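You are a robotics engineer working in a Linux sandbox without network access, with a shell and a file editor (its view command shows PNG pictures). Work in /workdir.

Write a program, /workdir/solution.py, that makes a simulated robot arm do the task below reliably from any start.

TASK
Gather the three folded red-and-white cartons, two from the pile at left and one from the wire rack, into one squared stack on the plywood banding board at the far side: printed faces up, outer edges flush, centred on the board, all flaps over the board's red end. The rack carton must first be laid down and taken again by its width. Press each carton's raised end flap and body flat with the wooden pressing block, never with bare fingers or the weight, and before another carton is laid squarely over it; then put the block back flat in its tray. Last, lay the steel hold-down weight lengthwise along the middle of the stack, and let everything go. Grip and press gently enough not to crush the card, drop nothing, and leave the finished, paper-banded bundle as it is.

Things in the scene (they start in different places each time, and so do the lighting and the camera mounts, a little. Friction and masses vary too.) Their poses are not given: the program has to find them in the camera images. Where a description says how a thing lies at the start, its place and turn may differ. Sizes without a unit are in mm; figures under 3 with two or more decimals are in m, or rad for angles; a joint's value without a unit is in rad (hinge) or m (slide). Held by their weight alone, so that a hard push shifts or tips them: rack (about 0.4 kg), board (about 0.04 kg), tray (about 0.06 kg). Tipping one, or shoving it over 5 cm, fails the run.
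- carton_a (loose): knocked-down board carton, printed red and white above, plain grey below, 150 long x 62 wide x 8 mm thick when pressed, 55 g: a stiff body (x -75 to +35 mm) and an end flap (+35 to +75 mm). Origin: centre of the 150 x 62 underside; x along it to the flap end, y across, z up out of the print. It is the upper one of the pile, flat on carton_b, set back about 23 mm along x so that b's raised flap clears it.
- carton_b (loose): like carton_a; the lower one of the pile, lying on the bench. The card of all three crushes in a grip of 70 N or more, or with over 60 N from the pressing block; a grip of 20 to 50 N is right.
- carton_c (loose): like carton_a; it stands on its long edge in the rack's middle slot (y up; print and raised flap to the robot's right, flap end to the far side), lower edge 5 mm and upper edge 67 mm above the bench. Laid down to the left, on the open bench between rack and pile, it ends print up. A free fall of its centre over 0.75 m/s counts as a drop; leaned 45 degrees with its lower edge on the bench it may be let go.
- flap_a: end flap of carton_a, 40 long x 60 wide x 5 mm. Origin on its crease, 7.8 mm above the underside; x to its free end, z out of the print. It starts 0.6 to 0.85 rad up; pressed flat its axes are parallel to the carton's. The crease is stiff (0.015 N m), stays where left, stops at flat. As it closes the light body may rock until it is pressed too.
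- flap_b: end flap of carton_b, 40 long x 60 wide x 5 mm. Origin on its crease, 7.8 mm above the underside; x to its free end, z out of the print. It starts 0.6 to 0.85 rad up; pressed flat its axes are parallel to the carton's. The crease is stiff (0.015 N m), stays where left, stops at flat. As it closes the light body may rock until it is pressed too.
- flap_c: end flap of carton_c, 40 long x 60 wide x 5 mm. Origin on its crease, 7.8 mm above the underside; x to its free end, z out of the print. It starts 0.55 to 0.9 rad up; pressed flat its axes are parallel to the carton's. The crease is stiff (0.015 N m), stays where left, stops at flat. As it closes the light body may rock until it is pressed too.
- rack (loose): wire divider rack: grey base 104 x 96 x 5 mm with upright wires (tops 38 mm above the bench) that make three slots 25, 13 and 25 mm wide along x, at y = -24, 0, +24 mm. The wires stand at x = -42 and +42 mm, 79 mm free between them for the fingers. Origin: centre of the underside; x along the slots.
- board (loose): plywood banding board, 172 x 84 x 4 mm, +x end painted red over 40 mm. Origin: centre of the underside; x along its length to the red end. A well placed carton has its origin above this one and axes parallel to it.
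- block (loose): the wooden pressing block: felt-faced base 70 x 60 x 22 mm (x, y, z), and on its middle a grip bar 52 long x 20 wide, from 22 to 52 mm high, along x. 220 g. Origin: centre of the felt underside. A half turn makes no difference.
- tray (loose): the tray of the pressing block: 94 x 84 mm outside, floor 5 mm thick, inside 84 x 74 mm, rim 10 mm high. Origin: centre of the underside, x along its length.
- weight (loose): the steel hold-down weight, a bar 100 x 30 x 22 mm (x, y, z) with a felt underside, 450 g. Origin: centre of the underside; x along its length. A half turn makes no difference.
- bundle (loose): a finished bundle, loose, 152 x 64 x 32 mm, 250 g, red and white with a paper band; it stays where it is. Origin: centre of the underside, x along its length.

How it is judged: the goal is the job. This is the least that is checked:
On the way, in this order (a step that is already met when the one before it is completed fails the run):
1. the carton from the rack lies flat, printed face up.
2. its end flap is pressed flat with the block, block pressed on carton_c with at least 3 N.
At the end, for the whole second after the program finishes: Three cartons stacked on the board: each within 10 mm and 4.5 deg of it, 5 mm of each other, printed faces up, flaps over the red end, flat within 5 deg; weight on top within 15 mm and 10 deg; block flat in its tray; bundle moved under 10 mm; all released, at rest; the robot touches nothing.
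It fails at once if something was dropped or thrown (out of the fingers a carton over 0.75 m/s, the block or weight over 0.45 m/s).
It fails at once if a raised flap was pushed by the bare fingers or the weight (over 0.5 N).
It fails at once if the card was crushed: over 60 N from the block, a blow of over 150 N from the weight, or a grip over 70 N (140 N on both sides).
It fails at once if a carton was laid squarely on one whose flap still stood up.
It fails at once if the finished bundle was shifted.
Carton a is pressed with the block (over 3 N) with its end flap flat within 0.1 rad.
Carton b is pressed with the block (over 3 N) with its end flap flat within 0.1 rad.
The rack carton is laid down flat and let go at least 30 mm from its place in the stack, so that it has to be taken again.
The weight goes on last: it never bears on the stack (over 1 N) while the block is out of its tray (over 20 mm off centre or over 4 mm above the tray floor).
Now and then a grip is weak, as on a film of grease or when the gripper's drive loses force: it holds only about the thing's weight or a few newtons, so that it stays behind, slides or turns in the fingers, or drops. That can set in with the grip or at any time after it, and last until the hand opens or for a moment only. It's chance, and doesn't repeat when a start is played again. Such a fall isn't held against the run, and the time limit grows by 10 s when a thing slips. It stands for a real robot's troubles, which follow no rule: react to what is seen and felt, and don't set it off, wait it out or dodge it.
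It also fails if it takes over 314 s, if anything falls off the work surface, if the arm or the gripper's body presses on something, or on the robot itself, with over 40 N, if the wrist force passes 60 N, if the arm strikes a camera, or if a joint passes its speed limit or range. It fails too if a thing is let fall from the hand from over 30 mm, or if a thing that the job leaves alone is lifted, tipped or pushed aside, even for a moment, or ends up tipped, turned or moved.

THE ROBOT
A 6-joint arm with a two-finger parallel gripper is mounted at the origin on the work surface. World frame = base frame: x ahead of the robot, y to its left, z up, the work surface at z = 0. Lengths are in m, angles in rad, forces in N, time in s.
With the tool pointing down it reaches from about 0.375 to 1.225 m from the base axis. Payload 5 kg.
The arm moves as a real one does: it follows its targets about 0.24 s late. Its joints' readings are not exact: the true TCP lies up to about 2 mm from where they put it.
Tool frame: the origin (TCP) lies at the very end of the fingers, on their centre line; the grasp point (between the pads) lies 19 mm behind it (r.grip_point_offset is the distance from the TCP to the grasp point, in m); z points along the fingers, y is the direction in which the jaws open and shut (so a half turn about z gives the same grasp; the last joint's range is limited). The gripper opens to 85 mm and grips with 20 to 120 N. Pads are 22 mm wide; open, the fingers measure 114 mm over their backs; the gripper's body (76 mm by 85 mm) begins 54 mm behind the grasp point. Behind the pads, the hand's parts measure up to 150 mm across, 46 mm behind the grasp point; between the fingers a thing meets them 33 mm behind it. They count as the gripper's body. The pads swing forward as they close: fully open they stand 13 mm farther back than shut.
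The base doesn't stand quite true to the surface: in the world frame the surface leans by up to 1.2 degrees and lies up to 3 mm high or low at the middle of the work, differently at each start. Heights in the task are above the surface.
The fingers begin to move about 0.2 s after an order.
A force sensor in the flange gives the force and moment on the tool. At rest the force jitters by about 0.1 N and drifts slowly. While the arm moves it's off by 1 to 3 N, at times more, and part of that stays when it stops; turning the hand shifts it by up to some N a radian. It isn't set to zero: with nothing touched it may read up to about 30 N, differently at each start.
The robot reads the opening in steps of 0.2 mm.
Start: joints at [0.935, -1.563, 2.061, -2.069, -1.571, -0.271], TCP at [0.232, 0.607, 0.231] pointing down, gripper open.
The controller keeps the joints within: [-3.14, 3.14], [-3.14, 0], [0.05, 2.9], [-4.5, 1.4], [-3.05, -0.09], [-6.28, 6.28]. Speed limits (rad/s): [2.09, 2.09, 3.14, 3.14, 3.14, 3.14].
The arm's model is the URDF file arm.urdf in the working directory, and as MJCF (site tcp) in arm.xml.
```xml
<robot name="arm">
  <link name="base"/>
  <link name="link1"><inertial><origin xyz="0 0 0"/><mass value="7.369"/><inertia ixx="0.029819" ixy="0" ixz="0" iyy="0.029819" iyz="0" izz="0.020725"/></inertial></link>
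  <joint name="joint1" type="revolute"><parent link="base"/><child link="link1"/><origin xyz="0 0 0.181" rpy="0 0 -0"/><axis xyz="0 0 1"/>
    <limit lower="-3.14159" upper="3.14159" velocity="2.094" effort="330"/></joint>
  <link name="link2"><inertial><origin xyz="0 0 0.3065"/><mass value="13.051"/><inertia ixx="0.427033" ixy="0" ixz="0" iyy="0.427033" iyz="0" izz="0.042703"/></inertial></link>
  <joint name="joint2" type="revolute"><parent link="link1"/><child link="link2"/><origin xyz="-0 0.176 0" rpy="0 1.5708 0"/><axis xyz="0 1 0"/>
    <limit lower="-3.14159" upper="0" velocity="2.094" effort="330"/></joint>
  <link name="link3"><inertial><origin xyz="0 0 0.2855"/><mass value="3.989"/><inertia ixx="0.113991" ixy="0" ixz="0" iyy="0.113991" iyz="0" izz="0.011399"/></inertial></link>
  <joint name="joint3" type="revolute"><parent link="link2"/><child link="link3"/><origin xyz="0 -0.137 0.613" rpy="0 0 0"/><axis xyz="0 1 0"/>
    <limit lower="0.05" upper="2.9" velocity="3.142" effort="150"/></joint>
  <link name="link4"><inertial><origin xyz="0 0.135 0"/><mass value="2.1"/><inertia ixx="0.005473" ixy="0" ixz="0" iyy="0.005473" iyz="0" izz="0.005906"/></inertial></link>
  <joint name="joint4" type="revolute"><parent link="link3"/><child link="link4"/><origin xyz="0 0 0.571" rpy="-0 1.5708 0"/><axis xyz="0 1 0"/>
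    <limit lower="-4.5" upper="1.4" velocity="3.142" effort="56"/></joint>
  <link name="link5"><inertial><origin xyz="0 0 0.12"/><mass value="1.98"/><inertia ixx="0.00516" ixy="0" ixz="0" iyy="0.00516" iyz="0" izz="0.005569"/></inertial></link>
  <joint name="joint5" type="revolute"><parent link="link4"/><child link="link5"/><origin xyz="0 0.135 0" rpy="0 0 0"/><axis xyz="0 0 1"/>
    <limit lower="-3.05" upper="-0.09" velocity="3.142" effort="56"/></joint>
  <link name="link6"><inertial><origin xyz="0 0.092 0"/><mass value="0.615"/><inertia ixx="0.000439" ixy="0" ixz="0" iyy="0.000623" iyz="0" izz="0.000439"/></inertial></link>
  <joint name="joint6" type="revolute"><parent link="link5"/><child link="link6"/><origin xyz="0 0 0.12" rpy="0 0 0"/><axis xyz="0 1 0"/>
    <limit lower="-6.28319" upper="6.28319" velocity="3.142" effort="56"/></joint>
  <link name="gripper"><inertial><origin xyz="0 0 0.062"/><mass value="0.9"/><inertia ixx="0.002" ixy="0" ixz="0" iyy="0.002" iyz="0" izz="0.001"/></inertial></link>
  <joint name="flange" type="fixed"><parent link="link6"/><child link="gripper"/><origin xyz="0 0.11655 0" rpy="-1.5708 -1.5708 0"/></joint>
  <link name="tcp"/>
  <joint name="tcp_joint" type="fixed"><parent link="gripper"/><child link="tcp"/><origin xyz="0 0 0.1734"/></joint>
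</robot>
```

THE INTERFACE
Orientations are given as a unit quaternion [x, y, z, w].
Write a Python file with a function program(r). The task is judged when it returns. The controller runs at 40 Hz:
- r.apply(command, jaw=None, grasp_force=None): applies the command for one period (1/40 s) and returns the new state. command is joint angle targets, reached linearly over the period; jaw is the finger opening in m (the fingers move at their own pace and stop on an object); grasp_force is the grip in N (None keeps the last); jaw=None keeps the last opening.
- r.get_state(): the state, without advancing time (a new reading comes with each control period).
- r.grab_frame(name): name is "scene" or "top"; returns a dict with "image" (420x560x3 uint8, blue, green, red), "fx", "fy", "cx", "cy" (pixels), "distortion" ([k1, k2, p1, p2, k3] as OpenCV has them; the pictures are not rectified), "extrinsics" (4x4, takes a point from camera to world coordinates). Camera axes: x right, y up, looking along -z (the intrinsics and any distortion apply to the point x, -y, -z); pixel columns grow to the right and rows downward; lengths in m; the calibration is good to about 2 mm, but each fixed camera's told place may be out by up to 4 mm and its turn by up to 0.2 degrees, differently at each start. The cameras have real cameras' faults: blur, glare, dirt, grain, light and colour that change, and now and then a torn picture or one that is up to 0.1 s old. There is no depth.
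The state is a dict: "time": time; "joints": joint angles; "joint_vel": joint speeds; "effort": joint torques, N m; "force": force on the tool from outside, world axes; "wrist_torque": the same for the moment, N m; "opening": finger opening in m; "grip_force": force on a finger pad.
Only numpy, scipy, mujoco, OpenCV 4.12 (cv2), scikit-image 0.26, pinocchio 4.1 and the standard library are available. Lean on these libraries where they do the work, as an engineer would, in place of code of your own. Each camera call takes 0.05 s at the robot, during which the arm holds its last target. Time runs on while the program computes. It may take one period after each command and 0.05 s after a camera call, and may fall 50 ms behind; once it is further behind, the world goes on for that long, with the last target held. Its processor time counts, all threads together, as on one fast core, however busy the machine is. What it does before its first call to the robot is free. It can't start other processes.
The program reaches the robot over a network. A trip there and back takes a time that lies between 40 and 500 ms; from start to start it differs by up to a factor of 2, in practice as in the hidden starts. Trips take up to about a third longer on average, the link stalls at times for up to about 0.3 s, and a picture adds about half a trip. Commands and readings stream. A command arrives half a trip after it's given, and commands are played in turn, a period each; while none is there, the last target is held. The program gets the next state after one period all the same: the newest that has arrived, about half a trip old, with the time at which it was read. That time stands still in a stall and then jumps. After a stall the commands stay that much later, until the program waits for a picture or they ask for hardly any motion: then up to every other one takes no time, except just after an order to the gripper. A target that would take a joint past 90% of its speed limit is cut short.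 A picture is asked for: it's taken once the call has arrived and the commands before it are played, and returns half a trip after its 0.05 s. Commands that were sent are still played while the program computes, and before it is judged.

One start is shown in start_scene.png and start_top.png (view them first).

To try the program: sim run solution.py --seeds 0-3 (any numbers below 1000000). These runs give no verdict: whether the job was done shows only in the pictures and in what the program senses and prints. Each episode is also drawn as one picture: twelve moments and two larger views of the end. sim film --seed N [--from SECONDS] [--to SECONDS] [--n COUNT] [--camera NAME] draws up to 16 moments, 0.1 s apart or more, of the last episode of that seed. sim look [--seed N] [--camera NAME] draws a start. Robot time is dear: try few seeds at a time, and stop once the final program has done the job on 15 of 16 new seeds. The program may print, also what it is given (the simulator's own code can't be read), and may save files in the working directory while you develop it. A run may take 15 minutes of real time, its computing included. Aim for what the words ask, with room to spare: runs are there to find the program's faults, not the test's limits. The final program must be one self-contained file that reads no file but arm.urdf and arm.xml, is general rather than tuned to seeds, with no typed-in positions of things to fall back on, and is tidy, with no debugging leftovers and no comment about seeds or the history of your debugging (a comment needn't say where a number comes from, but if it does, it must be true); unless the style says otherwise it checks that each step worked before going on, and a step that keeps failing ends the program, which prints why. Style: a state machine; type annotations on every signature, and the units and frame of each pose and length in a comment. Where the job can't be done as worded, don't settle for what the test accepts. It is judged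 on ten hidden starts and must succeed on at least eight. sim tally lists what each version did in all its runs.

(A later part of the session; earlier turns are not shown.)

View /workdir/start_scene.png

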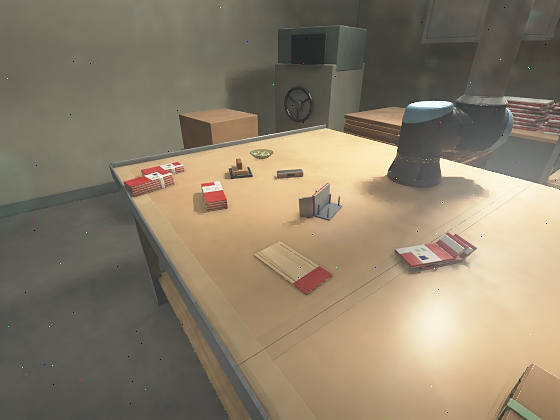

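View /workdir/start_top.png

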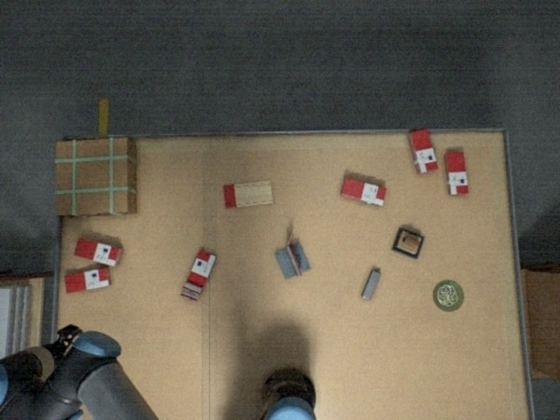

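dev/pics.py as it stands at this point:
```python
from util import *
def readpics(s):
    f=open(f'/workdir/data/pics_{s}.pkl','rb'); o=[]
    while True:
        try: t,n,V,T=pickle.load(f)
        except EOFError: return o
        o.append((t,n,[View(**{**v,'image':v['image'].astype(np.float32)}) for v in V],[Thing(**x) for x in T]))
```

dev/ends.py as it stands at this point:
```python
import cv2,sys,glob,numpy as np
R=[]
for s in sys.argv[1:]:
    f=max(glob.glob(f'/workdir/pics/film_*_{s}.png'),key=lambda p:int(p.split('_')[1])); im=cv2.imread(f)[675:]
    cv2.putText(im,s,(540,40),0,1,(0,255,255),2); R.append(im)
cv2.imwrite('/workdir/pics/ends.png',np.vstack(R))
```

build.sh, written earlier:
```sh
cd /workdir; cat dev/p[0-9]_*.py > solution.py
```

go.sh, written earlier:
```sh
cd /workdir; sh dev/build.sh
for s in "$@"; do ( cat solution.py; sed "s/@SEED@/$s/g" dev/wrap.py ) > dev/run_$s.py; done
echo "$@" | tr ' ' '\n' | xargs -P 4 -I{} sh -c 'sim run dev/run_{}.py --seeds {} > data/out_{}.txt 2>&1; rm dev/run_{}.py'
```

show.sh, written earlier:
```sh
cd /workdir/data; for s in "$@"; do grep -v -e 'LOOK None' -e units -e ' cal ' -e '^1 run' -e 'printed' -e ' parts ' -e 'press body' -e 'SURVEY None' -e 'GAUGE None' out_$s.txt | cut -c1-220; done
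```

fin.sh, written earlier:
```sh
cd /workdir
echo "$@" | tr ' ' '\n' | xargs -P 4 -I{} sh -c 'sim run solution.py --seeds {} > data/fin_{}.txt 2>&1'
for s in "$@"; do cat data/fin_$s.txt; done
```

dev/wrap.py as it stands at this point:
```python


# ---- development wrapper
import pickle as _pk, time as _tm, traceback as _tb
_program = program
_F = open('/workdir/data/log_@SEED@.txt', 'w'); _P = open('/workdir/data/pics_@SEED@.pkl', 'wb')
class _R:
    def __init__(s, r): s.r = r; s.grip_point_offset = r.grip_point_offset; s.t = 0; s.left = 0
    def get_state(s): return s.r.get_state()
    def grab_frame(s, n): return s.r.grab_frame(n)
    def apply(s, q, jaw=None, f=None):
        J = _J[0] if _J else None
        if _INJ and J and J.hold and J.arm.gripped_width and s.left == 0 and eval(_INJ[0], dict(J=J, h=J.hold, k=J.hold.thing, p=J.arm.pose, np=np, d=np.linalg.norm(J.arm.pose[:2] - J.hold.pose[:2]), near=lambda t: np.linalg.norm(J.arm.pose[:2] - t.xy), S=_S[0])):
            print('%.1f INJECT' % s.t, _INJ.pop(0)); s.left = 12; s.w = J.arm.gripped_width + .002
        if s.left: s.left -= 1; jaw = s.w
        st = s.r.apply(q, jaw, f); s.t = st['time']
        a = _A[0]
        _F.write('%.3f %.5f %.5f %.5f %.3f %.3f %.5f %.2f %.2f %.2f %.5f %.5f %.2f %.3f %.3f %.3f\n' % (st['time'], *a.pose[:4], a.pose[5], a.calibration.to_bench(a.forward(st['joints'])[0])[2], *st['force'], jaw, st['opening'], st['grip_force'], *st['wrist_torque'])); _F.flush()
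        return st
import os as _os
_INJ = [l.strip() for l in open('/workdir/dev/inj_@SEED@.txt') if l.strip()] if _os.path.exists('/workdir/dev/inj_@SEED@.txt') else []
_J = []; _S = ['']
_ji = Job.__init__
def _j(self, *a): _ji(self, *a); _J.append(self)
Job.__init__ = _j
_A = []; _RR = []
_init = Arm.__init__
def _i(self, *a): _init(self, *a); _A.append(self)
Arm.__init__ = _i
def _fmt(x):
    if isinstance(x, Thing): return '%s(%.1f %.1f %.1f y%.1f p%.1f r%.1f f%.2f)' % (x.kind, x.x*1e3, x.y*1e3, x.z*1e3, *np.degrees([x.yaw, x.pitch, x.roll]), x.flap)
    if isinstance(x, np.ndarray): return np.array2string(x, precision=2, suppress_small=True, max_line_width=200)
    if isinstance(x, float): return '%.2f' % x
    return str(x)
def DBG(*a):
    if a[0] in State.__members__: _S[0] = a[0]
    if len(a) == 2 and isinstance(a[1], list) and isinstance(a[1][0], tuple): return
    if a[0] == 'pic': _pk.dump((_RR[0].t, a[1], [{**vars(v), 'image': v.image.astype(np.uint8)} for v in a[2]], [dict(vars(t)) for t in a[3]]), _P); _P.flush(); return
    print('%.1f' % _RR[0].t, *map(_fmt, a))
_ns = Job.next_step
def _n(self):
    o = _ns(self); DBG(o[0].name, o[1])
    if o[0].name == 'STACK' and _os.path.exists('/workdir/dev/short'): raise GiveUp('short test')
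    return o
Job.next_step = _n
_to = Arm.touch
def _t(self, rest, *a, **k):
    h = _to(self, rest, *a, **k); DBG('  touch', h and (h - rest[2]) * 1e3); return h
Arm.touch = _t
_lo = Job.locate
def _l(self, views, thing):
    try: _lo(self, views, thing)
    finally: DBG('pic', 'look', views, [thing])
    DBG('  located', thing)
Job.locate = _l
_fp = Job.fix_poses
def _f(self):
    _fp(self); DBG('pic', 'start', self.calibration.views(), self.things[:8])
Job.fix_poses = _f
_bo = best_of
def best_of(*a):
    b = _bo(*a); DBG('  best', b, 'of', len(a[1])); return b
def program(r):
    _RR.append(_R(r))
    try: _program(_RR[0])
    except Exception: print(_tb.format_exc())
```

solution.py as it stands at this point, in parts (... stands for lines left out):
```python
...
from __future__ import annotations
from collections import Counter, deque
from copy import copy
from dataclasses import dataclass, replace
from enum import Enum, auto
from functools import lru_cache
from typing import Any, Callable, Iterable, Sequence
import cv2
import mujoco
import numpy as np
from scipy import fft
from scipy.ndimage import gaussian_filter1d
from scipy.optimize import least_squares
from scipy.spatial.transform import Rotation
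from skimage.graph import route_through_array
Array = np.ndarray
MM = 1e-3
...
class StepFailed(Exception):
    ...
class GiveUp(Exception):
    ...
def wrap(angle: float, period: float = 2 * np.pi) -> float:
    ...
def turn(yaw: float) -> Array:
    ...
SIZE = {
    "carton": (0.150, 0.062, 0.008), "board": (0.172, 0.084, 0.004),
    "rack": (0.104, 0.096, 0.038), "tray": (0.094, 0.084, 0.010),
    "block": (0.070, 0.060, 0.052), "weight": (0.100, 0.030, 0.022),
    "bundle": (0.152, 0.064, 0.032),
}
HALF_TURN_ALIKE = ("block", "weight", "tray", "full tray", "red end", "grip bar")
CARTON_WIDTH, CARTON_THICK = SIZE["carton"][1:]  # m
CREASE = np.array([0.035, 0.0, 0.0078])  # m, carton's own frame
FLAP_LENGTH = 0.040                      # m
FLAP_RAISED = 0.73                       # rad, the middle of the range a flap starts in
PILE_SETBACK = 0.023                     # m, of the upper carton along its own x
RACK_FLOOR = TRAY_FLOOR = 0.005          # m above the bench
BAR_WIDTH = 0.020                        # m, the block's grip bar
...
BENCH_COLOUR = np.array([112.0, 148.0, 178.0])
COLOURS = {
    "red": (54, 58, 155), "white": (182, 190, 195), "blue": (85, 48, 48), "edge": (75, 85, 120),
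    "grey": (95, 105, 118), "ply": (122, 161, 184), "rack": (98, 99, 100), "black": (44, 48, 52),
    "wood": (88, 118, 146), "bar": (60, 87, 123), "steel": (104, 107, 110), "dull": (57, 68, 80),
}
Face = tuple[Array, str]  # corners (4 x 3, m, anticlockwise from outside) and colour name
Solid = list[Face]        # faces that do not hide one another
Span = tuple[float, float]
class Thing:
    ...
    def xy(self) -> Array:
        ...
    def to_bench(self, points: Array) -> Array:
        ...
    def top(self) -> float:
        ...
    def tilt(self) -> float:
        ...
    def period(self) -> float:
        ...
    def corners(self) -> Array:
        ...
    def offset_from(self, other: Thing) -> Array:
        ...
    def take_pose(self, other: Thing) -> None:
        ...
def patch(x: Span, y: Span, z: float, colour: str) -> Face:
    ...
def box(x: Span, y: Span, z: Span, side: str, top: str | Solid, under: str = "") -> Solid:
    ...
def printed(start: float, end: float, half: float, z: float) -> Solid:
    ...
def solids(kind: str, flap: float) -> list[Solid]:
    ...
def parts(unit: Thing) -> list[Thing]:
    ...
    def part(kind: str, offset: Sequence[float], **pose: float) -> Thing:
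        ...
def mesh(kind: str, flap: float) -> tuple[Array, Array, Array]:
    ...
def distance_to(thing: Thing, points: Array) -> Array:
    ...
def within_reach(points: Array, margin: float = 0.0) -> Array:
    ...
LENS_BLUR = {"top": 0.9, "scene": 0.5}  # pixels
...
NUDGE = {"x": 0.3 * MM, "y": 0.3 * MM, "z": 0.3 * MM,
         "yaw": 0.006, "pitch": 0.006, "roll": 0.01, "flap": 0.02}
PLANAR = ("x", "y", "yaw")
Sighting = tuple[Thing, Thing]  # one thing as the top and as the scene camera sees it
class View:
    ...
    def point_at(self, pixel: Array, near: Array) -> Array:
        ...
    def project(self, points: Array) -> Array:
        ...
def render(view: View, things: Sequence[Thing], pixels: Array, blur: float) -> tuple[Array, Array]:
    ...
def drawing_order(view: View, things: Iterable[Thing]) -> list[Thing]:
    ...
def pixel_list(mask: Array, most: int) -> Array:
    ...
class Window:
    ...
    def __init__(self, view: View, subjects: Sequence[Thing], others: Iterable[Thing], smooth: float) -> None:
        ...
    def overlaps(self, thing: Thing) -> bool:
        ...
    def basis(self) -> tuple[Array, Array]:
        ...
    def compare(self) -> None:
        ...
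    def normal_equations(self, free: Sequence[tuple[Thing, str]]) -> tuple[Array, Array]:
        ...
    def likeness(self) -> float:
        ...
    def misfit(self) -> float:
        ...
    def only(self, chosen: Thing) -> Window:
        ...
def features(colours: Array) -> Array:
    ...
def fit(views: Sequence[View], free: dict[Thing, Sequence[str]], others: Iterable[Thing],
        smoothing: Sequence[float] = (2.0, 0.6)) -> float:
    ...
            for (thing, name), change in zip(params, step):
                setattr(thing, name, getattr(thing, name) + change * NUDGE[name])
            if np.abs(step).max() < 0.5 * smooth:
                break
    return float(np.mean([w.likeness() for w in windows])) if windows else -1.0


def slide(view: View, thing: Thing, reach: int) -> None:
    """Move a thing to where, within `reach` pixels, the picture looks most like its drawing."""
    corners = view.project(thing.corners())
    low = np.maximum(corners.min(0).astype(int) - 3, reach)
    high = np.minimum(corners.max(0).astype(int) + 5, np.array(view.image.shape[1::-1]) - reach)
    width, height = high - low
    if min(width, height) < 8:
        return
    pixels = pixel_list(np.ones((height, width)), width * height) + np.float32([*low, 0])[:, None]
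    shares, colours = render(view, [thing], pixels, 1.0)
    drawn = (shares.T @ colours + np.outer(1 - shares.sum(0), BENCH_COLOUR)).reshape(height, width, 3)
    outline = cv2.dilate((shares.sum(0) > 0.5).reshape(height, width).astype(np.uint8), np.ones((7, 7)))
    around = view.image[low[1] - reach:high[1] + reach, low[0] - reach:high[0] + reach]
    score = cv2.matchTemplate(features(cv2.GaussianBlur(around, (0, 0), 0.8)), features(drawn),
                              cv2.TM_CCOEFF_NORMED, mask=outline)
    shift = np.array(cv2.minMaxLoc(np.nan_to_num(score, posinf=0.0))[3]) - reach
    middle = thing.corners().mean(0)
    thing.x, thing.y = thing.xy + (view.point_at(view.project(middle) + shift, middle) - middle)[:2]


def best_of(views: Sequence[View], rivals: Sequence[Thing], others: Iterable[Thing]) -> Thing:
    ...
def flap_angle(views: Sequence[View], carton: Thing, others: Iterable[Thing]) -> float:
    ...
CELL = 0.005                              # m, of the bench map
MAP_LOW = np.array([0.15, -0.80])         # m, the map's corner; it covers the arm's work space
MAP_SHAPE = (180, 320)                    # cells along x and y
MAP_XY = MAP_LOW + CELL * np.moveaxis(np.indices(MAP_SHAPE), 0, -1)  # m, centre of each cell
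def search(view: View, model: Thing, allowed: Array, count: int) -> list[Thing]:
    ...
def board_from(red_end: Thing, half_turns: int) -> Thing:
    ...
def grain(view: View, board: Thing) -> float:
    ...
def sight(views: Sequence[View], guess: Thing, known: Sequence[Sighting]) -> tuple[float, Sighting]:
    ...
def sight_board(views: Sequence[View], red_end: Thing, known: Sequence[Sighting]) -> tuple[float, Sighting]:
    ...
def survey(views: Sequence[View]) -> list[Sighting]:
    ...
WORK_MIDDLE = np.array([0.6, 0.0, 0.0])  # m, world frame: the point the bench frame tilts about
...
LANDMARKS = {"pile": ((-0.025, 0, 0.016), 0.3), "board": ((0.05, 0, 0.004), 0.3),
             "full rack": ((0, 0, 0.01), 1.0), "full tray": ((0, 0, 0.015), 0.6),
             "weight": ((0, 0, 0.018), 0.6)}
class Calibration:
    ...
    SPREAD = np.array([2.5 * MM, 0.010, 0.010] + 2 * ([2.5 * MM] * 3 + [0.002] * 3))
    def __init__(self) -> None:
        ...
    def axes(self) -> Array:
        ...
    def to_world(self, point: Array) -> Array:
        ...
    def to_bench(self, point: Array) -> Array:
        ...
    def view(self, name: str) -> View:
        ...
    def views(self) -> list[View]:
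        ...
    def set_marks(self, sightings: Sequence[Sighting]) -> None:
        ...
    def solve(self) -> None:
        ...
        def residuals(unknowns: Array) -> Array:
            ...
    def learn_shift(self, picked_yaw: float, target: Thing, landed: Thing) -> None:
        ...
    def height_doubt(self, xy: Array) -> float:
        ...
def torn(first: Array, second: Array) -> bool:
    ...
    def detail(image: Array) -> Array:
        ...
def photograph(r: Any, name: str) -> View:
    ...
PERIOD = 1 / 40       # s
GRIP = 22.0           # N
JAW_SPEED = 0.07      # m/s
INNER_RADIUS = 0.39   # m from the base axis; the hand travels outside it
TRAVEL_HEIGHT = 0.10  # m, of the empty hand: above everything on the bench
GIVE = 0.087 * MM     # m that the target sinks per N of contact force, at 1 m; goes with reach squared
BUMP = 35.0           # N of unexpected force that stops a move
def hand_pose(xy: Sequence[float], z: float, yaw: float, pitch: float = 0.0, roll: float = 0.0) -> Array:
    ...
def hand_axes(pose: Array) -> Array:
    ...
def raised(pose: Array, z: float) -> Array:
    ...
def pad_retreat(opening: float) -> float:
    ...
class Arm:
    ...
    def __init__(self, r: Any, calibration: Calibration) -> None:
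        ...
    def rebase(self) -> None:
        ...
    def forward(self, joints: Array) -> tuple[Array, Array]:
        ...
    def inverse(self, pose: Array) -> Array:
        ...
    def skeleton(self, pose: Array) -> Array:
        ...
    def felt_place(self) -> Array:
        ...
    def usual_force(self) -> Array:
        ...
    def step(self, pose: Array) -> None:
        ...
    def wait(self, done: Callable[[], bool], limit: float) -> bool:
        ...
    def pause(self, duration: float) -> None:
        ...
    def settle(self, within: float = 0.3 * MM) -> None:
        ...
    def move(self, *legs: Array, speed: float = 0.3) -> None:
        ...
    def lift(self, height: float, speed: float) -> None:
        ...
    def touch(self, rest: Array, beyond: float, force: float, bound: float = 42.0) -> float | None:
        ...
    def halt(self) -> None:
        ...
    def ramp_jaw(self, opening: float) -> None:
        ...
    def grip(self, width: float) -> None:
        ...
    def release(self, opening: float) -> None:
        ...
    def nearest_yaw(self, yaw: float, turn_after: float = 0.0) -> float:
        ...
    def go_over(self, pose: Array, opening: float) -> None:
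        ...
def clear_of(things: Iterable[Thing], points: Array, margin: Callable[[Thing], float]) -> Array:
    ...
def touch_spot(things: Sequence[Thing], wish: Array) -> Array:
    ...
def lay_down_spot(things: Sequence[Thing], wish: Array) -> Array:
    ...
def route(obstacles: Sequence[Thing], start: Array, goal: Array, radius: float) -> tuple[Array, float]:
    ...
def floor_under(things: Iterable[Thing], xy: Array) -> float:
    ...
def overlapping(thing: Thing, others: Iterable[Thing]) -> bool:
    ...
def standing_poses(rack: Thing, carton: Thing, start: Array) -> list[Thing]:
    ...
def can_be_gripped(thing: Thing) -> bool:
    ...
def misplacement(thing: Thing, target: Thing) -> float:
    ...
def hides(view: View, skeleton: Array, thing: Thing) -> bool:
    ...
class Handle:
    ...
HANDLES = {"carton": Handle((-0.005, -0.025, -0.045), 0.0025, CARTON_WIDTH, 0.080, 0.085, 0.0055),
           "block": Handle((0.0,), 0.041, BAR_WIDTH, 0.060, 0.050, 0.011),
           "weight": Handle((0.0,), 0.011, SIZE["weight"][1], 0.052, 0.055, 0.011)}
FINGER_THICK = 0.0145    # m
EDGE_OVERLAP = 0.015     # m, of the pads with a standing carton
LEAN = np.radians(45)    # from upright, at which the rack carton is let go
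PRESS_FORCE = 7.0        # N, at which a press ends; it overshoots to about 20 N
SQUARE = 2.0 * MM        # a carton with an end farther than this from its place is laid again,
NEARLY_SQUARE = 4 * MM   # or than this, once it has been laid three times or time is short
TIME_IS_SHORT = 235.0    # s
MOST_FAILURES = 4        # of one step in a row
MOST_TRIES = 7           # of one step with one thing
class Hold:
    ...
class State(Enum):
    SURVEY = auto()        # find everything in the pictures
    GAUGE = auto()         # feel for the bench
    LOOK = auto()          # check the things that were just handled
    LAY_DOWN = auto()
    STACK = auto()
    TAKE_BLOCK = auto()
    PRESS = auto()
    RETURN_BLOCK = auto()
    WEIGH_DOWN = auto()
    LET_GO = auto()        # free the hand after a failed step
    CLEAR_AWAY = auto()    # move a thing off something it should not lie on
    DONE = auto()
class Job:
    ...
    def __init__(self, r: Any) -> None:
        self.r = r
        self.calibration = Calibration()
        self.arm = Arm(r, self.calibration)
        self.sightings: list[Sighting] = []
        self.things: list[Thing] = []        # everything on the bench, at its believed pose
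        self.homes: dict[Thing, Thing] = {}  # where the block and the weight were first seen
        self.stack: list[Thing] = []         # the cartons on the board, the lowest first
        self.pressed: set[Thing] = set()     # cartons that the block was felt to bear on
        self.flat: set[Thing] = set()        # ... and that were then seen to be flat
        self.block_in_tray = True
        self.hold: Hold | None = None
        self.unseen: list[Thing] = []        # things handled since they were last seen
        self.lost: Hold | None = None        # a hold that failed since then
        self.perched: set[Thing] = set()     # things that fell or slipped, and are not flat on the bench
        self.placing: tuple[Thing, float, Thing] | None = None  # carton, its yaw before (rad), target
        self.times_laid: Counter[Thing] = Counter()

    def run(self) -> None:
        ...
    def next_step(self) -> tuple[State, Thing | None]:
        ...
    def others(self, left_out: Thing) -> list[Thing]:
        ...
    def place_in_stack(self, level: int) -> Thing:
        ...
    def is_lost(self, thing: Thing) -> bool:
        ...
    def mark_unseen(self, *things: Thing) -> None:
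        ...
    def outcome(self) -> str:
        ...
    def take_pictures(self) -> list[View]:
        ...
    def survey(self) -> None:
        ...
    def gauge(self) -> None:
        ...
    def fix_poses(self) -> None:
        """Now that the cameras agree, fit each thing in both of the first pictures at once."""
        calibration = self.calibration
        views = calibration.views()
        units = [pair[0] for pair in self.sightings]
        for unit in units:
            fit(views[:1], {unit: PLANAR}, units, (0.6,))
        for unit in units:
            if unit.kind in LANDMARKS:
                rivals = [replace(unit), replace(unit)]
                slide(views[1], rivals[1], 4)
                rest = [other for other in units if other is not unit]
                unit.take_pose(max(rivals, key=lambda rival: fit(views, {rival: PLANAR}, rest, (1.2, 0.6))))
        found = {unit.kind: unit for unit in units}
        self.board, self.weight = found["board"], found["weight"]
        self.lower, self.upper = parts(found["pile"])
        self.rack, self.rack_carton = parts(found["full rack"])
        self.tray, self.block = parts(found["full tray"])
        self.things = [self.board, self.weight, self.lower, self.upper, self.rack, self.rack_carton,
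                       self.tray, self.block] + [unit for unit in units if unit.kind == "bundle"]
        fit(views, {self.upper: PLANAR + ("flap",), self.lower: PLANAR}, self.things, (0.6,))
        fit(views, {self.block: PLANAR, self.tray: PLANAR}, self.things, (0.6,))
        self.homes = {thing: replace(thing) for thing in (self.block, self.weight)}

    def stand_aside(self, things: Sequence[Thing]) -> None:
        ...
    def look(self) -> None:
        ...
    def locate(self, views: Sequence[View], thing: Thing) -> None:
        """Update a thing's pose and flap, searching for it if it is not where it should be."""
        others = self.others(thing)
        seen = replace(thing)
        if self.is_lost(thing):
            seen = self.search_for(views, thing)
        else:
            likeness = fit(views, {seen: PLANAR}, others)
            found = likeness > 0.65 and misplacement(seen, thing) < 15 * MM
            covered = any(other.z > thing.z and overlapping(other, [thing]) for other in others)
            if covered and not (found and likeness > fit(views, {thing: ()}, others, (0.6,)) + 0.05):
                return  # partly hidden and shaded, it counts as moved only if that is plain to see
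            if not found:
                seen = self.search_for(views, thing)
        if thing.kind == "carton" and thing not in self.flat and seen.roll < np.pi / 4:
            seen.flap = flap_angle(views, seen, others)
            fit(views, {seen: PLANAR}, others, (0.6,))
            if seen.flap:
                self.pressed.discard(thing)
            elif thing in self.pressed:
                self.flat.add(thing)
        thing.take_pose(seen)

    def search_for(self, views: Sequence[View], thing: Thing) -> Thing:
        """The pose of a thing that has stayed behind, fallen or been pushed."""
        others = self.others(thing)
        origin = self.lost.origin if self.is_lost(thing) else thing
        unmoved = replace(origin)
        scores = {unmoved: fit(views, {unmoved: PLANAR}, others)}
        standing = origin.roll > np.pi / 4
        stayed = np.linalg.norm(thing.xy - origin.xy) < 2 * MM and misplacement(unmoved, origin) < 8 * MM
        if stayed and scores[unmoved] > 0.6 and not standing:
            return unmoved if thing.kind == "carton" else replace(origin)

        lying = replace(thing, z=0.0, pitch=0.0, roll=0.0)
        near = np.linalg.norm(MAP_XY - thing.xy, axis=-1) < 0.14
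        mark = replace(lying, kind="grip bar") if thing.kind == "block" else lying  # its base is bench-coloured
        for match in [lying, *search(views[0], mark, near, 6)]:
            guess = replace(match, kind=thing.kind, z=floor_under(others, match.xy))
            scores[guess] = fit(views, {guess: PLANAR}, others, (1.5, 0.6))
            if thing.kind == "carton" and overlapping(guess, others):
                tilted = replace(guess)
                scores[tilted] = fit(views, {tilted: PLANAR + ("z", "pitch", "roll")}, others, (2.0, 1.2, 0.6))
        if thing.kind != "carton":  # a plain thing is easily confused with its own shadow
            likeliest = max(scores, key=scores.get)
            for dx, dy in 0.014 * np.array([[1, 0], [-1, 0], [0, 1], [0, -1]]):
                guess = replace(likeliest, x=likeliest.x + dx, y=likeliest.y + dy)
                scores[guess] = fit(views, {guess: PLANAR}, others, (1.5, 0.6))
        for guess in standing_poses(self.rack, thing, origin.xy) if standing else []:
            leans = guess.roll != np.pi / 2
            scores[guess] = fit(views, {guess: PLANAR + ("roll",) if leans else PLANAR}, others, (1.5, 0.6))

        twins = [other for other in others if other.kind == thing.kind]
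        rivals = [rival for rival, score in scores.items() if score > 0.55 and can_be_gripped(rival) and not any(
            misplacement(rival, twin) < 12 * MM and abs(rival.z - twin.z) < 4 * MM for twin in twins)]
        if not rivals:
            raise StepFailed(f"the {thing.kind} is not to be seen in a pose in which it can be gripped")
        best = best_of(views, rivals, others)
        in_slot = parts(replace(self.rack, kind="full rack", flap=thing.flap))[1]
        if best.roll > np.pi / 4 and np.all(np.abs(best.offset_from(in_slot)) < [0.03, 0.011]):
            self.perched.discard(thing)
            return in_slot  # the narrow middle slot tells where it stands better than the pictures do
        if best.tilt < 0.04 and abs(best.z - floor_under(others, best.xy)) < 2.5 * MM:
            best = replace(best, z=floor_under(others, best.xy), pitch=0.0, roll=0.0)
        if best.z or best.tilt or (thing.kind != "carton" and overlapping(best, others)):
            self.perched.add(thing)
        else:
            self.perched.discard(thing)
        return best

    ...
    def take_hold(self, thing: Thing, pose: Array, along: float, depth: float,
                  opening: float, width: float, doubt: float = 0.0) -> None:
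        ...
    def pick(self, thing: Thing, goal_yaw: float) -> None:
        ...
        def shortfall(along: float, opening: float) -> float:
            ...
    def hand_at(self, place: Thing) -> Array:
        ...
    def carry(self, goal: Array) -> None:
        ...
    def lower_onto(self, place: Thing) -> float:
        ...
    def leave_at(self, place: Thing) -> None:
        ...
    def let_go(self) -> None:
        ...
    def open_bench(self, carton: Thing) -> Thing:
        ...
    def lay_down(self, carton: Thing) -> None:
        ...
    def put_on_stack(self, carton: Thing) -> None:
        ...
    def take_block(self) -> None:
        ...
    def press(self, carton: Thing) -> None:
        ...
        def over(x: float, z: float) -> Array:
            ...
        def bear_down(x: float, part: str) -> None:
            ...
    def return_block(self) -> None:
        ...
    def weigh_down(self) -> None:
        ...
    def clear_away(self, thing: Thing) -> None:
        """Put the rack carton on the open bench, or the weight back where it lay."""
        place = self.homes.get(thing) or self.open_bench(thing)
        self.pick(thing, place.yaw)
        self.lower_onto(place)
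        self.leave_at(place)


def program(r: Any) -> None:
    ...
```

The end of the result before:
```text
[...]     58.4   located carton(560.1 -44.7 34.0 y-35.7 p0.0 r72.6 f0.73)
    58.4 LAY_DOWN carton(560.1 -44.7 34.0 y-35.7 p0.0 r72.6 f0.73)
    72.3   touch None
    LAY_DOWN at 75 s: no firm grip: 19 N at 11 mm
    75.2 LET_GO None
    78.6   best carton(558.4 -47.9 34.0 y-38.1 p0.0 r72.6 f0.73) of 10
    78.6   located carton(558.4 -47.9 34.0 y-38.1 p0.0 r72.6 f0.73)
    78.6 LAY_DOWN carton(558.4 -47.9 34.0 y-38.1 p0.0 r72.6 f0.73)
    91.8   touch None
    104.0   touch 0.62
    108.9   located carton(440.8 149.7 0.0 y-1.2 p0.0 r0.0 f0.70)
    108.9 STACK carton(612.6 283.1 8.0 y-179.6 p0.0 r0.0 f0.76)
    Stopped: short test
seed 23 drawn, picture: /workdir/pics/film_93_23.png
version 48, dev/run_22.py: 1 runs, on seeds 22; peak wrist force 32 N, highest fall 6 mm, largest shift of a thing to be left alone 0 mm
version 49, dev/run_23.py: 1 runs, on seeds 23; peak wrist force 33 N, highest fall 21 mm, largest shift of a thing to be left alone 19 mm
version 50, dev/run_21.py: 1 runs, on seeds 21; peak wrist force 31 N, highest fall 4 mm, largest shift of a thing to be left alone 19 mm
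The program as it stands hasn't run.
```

```bash
cd /workdir/dev; cat > t10.py <<'E'
from pics import *
ims=[]
for s in (103,21,22,23,15,19,9,12,10):
    P=readpics(s); T=P[0][3]; rack,c=T[4],T[5]; oth=[t for t in T if t is not c]
    p=P[1]; V=p[2]
    L=lambda g,V:[round(fit([v],{g:()},oth,(.6,)),2) for v in V]
    R=standing_poses(rack,c,c.xy); sc={}
    for g in R: sc[g]=fit(V,{g:PLANAR+('roll',)},oth,(1.5,.6))
    R=[g for g in R if can_be_gripped(g)]; b=max(R,key=sc.get); b2=best_of(V,R+[c],oth)
    D=lambda g:(np.round(g.offset_from(c)*1e3),round(np.degrees(g.roll)))
    print(s,'slot start',L(c,P[0][2]),'now',L(c,V),'| likeliest',D(b),L(b,V),'| best_of',D(b2),L(b2,V))
    ims.append(np.vstack([crop(v,[c],35,3,False) for v in V]))
cv2.imwrite('/workdir/pics/z.png',np.hstack(ims))
E
python t10.py
```

View /workdir/pics/z.png

```text
103 slot start [0.7, 0.72] now [0.72, 0.73] | likeliest (array([-5., -6.]), 103) [0.86, 0.76] | best_of (array([1., 2.]), 100) [0.76, 0.72]
21 slot start [0.72, 0.9] now [0.75, 0.92] | likeliest (array([ -4., -15.]), 97) [0.73, 0.8] | best_of (array([ -2., -13.]), 67) [0.53, 0.83]
22 slot start [0.79, 0.88] now [0.85, 0.88] | likeliest (array([-4., -5.]), 93) [0.9, 0.9] | best_of (array([ -7., -13.]), 62) [0.43, 0.71]
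23 slot start [0.68, 0.91] now [0.68, 0.91] | likeliest (array([ 1., -2.]), 100) [0.76, 0.89] | best_of (array([ -1., -14.]), 73) [0.69, 0.89]
15 slot start [0.83, 0.86] now [0.68, 0.45] | likeliest (array([-33.,  37.]), 59) [0.96, 0.67] | best_of (array([-33.,  37.]), 59) [0.96, 0.66]
19 slot start [0.84, 0.82] now [0.75, 0.37] | likeliest (array([  2., -18.]), 88) [0.74, 0.42] | best_of (array([-16.,  24.]), 31) [0.12, 0.51]
9 slot start [0.73, 0.8] now [0.77, 0.27] | likeliest (array([-16.,  33.]), 60) [0.93, 0.59] | best_of (array([-16.,  33.]), 60) [0.93, 0.58]
12 slot start [0.82, 0.9] now [0.81, 0.9] | likeliest (array([-1.,  1.]), 98) [0.84, 0.9] | best_of (array([-0.,  2.]), 100) [0.85, 0.89]
10 slot start [0.77, 0.85] now [0.76, 0.56] | likeliest (array([-33.,  31.]), 94) [0.65, 0.66] | best_of (array([-27., -27.]), 34) [0.18, 0.45]
```

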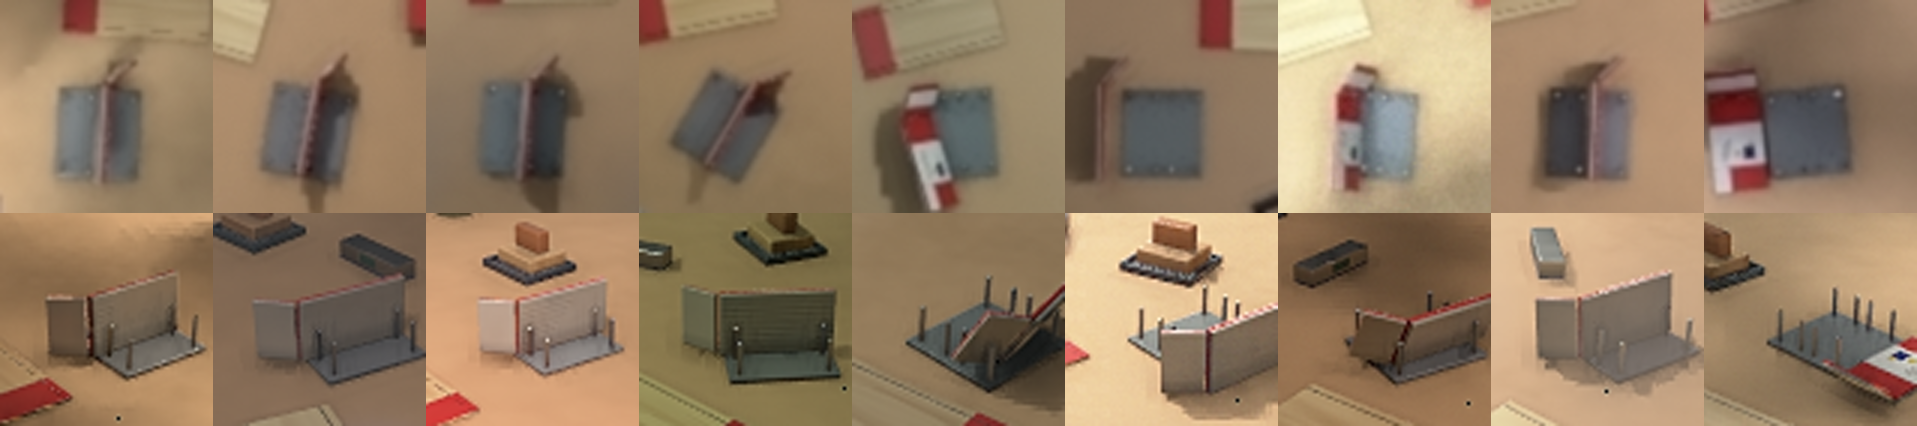

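```bash
cd /workdir/dev; python - <<'E'
p='p5_job.py'; s=open(p).read()
def rep(a,b):
    global s
    assert s.count(a)==1,a
    s=s.replace(a,b)
rep('''        in_slot = parts(replace(self.rack, kind="full rack", flap=thing.flap))[1]
        if best.roll > np.pi / 4 and np.all(np.abs(best.offset_from(in_slot)) < [0.03, 0.011]):
            self.perched.discard(thing)
            return in_slot  # the narrow middle slot tells where it stands better than the pictures do
''','')
rep('''        unmoved = replace(origin)
        scores = {unmoved: fit(views, {unmoved: PLANAR}, others)}
        standing = origin.roll > np.pi / 4
        stayed = np.linalg.norm(thing.xy - origin.xy) < 2 * MM and misplacement(unmoved, origin) < 8 * MM
        if stayed and scores[unmoved] > 0.6 and not standing:
''','''        standing = origin.roll > np.pi / 4
        if standing and self.likeness(views, self.homes[thing], others) > self.slot_likeness - 0.07:
            self.perched.discard(thing)
            return replace(self.homes[thing])  # the narrow slot places it better than a fit would
        unmoved = replace(origin)
        scores = {unmoved: fit(views, {unmoved: PLANAR}, others)}
        stayed = np.linalg.norm(thing.xy - origin.xy) < 2 * MM and misplacement(unmoved, origin) < 8 * MM
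        if stayed and scores[unmoved] > 0.6 and not standing:
'''.replace('self.likeness(','likeness_at('))
rep("likeness > fit(views, {thing: ()}, others, (0.6,)) + 0.05","likeness > likeness_at(views, thing, others) + 0.05")
rep('''        self.homes = {thing: replace(thing) for thing in (self.block, self.weight)}
''','''        self.homes = {thing: replace(thing) for thing in (self.block, self.weight, self.rack_carton)}
        self.slot_likeness = likeness_at(views, self.rack_carton, self.things)
''')
rep('''# where the block and the weight were first seen
''','''# where block, weight and rack carton were first seen
        self.slot_likeness = 1.0             # of the rack carton in its slot, in the first pictures
''')
rep("place = self.homes.get(thing) or self.open_bench(thing)","place = self.homes[thing] if thing is self.weight else self.open_bench(thing)")
open(p,'w').write(s)
p='p2_vision.py'; s=open(p).read()
rep('''def slide(view''','''def likeness_at(views: Sequence[View], thing: Thing, others: Iterable[Thing]) -> float:
    """The likeness of pictures and drawing with a thing left at its present pose."""
    return fit(views, {thing: ()}, others, (0.6,))


def slide(view''')
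open(p,'w').write(s)
E
sh go.sh 21 23; sh show.sh 21 23; cd ..; sim tally | tail -3;  python -m pyflakes solution.py; awk 'length>120{print NR": "length": "$0}' solution.py
```

```text
seed 21: ran (70.64 s, 2.23 s of it while the program computed)
  peaks (forces smoothed over 0.04 s; joint_speed as a share of its limit): {'wrist_N': 31.46, 'joint_speed': 0.73}
    16.7   touch 16.67
    24.0   touch 11.05
    31.6   touch 15.96
    32.8 LAY_DOWN carton(580.7 -46.0 36.0 y-11.6 p0.0 r90.0 f0.73)
    37.5 INJECT S=='LAY_DOWN' and p[2]>0.053
    LAY_DOWN at 38 s: the grip went weak
    38.2 LET_GO None
    41.6   touch 12.78
    44.7   located carton(580.7 -46.0 36.0 y-11.6 p0.0 r90.0 f0.73)
    44.7 LAY_DOWN carton(580.7 -46.0 36.0 y-11.6 p0.0 r90.0 f0.73)
    61.2   touch -0.65
    66.2   located carton(661.2 259.0 0.0 y-1.9 p0.0 r0.0 f0.70)
    66.2 STACK carton(458.6 221.5 8.0 y33.8 p0.0 r0.0 f0.64)
    Stopped: short test
seed 21 drawn, picture: /workdir/pics/film_98_21.png
seed 23: ran (65.44 s, 2.04 s of it while the program computed)
  peaks (forces smoothed over 0.04 s; joint_speed as a share of its limit): {'wrist_N': 34.17, 'joint_speed': 0.73}
    12.7   touch 19.15
    19.0   touch 15.19
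    28.2   touch 13.33
    29.3 LAY_DOWN carton(568.2 -29.7 36.0 y-28.9 p0.0 r90.0 f0.73)
    34.9 INJECT S=='LAY_DOWN' and p[2]>0.09
    LAY_DOWN at 36 s: the thing slipped out of the fingers
    36.0 LET_GO None
    38.7   located carton(568.2 -29.7 36.0 y-28.9 p0.0 r90.0 f0.73)
    38.7 LAY_DOWN carton(568.2 -29.7 36.0 y-28.9 p0.0 r90.0 f0.73)
    56.7   touch -0.63
    61.7   located carton(440.5 148.2 0.0 y-1.6 p0.0 r0.0 f0.70)
    61.7 STACK carton(612.6 283.1 8.0 y-179.6 p0.0 r0.0 f0.76)
    Stopped: short test
seed 23 drawn, picture: /workdir/pics/film_97_23.png
version 51, dev/run_23.py: 1 runs, on seeds 23; peak wrist force 34 N, highest fall 16 mm, largest shift of a thing to be left alone 0 mm
version 52, dev/run_21.py: 1 runs, on seeds 21; peak wrist force 32 N, highest fall 5 mm, largest shift of a thing to be left alone 0 mm
The program as it stands hasn't run.
```

```bash
cd /workdir; rm -f dev/short dev/inj_*; sh dev/build.sh; md5sum solution.py; sh dev/fin.sh 104 105 106 107 | grep -v -e '^1 run' -e printed -e drawn; sim tally | tail -1; python dev/ends.py 104 105 106 107
```

View /workdir/pics/ends.png

```text
e9ff333a90c1df368538260d031a9f4c  solution.py
seed 104: ran (203.61 s, 5.66 s of it while the program computed)
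  peaks (forces smoothed over 0.04 s; joint_speed as a share of its limit): {'wrist_N': 29.17, 'joint_speed': 0.64}
    STACK at 161 s: the carton was not felt to come to rest
    Done: the cartons were seen within 1.3 mm of the board's middle and 0.8 mm of each other, the weight within 2.7 mm of the middle.
seed 105: ran (224.19 s, 2.7 s of it while the program computed)
  peaks (forces smoothed over 0.04 s; joint_speed as a share of its limit): {'wrist_N': 33.82, 'joint_speed': 0.71}
    LAY_DOWN at 34 s: the grip went weak
    Done: the cartons were seen within 2.0 mm of the board's middle and 2.1 mm of each other, the weight within 0.9 mm of the middle.
seed 106: ran (216.35 s, 2.77 s of it while the program computed)
  peaks (forces smoothed over 0.04 s; joint_speed as a share of its limit): {'wrist_N': 30.68, 'joint_speed': 0.71}
    STACK at 180 s: the grip went weak
    LET_GO at 180 s: the thing slipped out of the fingers
    Done: the cartons were seen within 1.3 mm of the board's middle and 2.1 mm of each other, the weight within 1.7 mm of the middle.
seed 107: ran (317.22 s, 4.09 s of it while the program computed)
  peaks (forces smoothed over 0.04 s; joint_speed as a share of its limit): {'wrist_N': 31.07, 'joint_speed': 0.56}
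    PRESS at 136 s: the grip went weak
    LET_GO at 136 s: the thing slipped out of the fingers
    Stopped: TAKE_BLOCK has not had its effect in 7 tries
version 53, solution.py as it stands: 4 runs, on seeds 104-107; peak wrist force 34 N, highest fall 17 mm, largest shift of a thing to be left alone 1 mm
```

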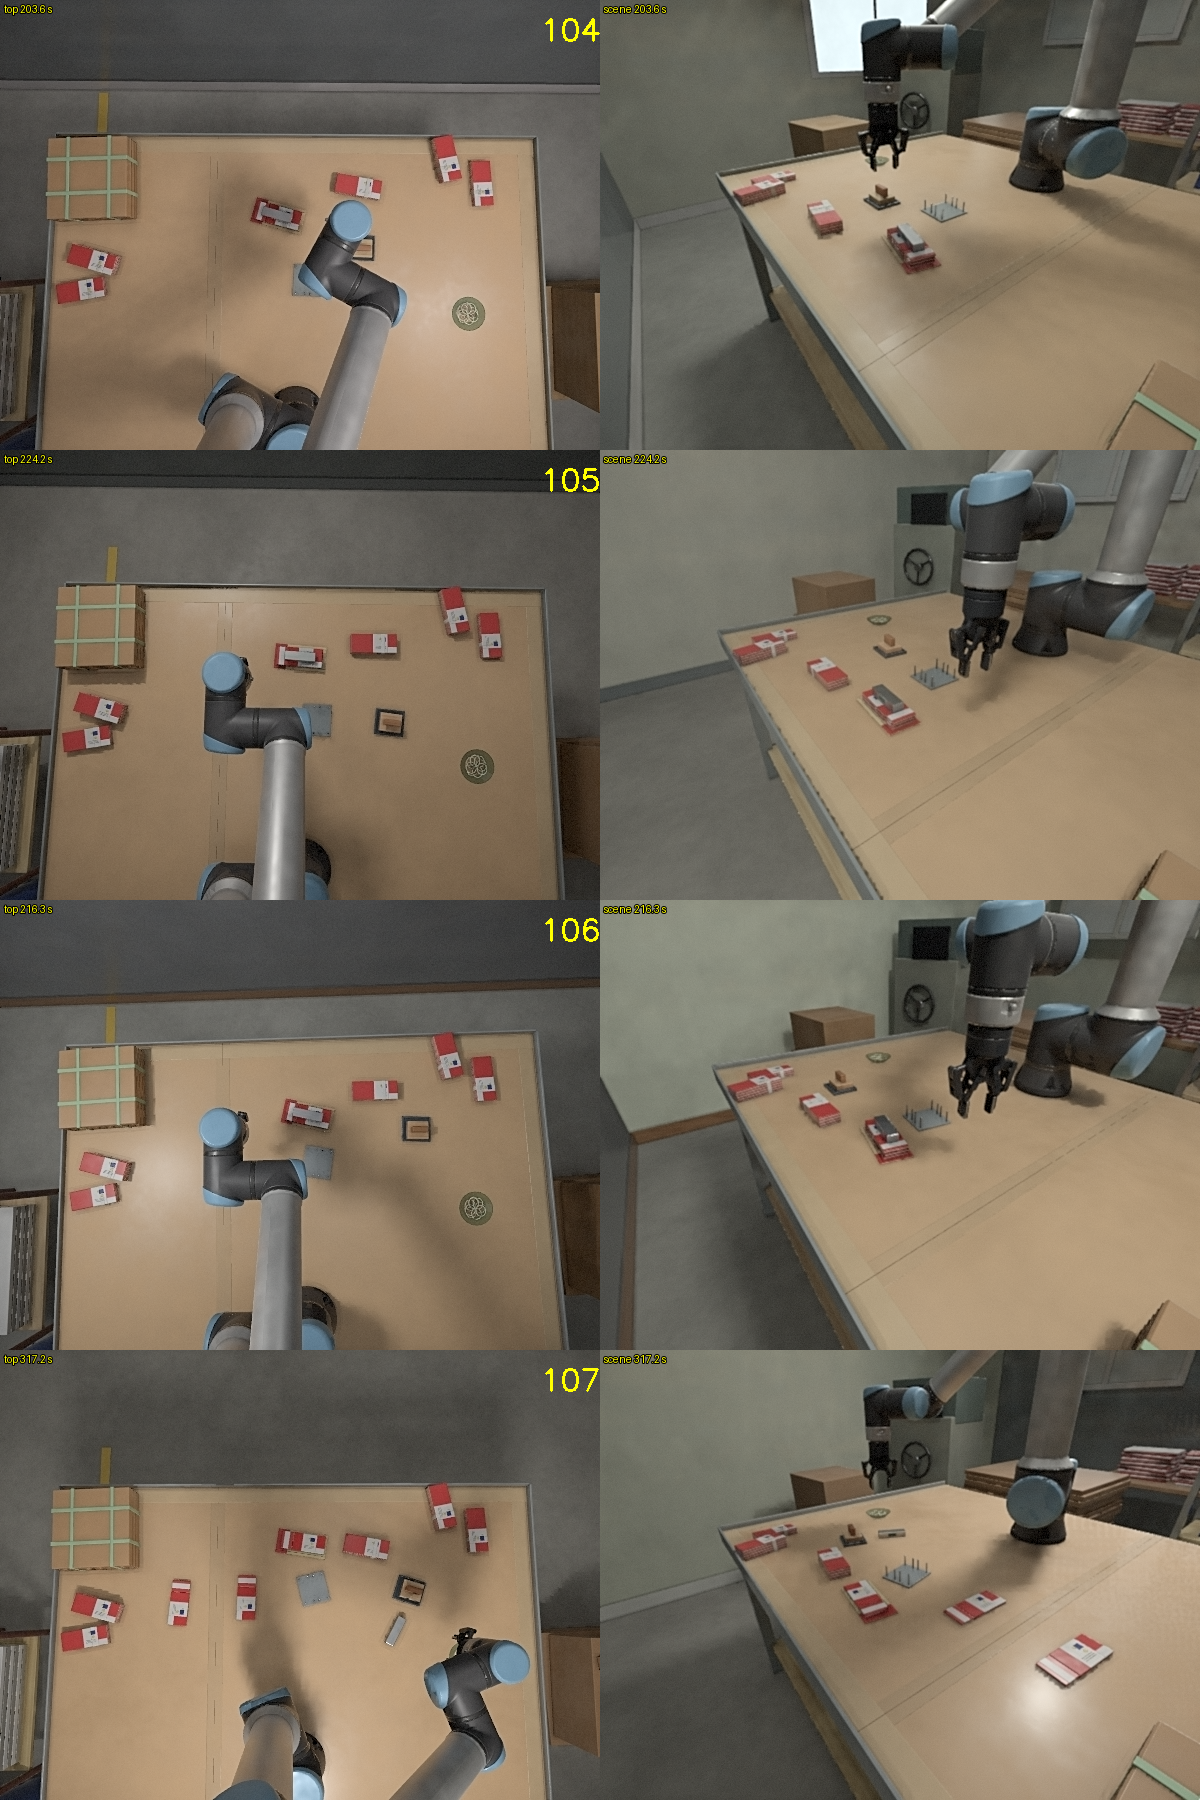

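```bash
cd /workdir/dev; sed -i "s/if o\[0\].name == 'STACK' and _os.path.exists('\/workdir\/dev\/short')/if _os.path.exists('\/workdir\/dev\/short') and eval(open('\/workdir\/dev\/short').read())/" wrap.py; echo "bool(self.flat)" > short; sh go.sh 107; sh show.sh 107; cat > t11.py <<'E'
from pics import *
import sys
ims=[]
for s in sys.argv[1:]:
  P=readpics(s); T=P[0][3]; known={}
  for t,n,V,th in P[1:]:
    c=th[0]
    if c.kind!='carton' or c.roll>.5 or c.z>.005 or len(th)>1: continue
    oth=[T[0],T[4]]
    rivals=[replace(c,flap=f) for f in (0,.2,.35,.5,.6,.7,.8,.9)]
    W=[Window(v,rivals,oth,.6) for v in V]
    L=np.array([[w.only(r).likeness() for r in rivals] for w in W]); M=np.array([[w.only(r).misfit() for r in rivals] for w in W])
    print(s,round(t),c.flap,'like',np.round((L-L[:,:1])[:,1:]*100).astype(int).tolist(),'misfit',np.round((M[:,:1]-M)[:,1:]*100).astype(int).tolist())
    ims.append(np.vstack([crop(v,[c],45,3,False) for v in V]))
cv2.imwrite('/workdir/pics/z.png',np.hstack(ims[:7]))
E
python t11.py 107
```

View /workdir/pics/z.png

```text
seed 107: ran (133.79 s, 3.01 s of it while the program computed)
  peaks (forces smoothed over 0.04 s; joint_speed as a share of its limit): {'wrist_N': 30.59, 'joint_speed': 0.56}
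    12.3   touch 18.76
    19.2   touch 13.46
    28.5   touch 15.60
    29.6 LAY_DOWN carton(584.6 -48.4 36.0 y15.9 p0.0 r90.0 f0.73)
    43.3   touch -0.48
    48.2   located carton(536.2 165.2 0.0 y-1.8 p0.0 r0.0 f0.60)
    48.2 STACK carton(494.9 393.7 8.0 y-2.6 p0.0 r0.0 f0.73)
    65.2   touch -2.30
    68.0   located carton(519.0 391.8 0.0 y-5.1 p0.0 r0.0 f0.60)
    68.0   located carton(722.8 -27.2 4.0 y80.7 p0.0 r0.0 f0.70)
    68.0 TAKE_BLOCK None
    73.6 PRESS carton(536.2 165.2 0.0 y-1.8 p0.0 r0.0 f0.60)
    86.1   touch -0.34
    90.3   touch 0.14
    90.3 PRESS carton(519.0 391.8 0.0 y-5.1 p0.0 r0.0 f0.60)
    99.8   touch 0.08
    103.6   touch 0.12
    103.6 PRESS carton(722.8 -27.2 4.0 y80.7 p0.0 r0.0 f0.70)
    115.0   touch -0.25
    118.6   touch 0.12
    118.6 RETURN_BLOCK None
    127.5   touch 0.31
    130.5   located block(555.4 -390.8 5.0 y73.4 p0.0 r0.0 f0.00)
    130.5   located carton(536.4 165.6 0.0 y-1.5 p0.0 r0.0 f0.00)
    130.5   located carton(519.9 391.9 0.0 y-5.2 p0.0 r0.0 f0.60)
    130.5   located carton(723.7 -27.5 4.0 y80.9 p0.0 r0.0 f0.00)
    130.5 TAKE_BLOCK None
    Stopped: short test
seed 107 drawn, picture: /workdir/pics/film_103_107.png
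107 48 0.6 like [[0, 0, 1, 1, 0, -1, -3], [3, 6, 11, 12, 11, 10, 6]] misfit [[0, 4, 14, 21, 20, 17, 15], [-3, -6, -8, -5, -13, -20, -24]]
107 68 0.6 like [[0, 1, 1, 1, 0, -2, -4], [4, 7, 9, 13, 13, 13, 13]] misfit [[3, 9, 19, 24, 22, 17, 12], [-3, -5, -10, -9, -20, -18, -20]]
107 68 0.7 like [[0, 1, 2, 2, 1, 0, -2], [7, 10, 15, 15, 17, 13, 6]] misfit [[1, 5, 12, 19, 24, 23, 21], [-5, -13, -18, -22, -18, -20, -28]]
107 130 0.0 like [[0, 0, -1, -2, -4, -5, -6], [-12, -14, -11, -10, -10, -11, -16]] misfit [[1, -1, -5, -7, -9, -11, -14], [-27, -41, -39, -41, -40, -42, -45]]
107 130 0.6 like [[0, 0, -1, -3, -4, -5, -6], [1, 3, 8, 9, 10, 10, 10]] misfit [[-1, -5, -9, -12, -16, -21, -25], [-17, -24, -32, -37, -44, -47, -52]]
107 130 0.0 like [[0, 0, -2, -4, -5, -6, -7], [-11, -11, -5, -4, -8, -15, -23]] misfit [[-3, -6, -8, -9, -10, -13, -20], [-23, -34, -49, -48, -50, -54, -57]]
```

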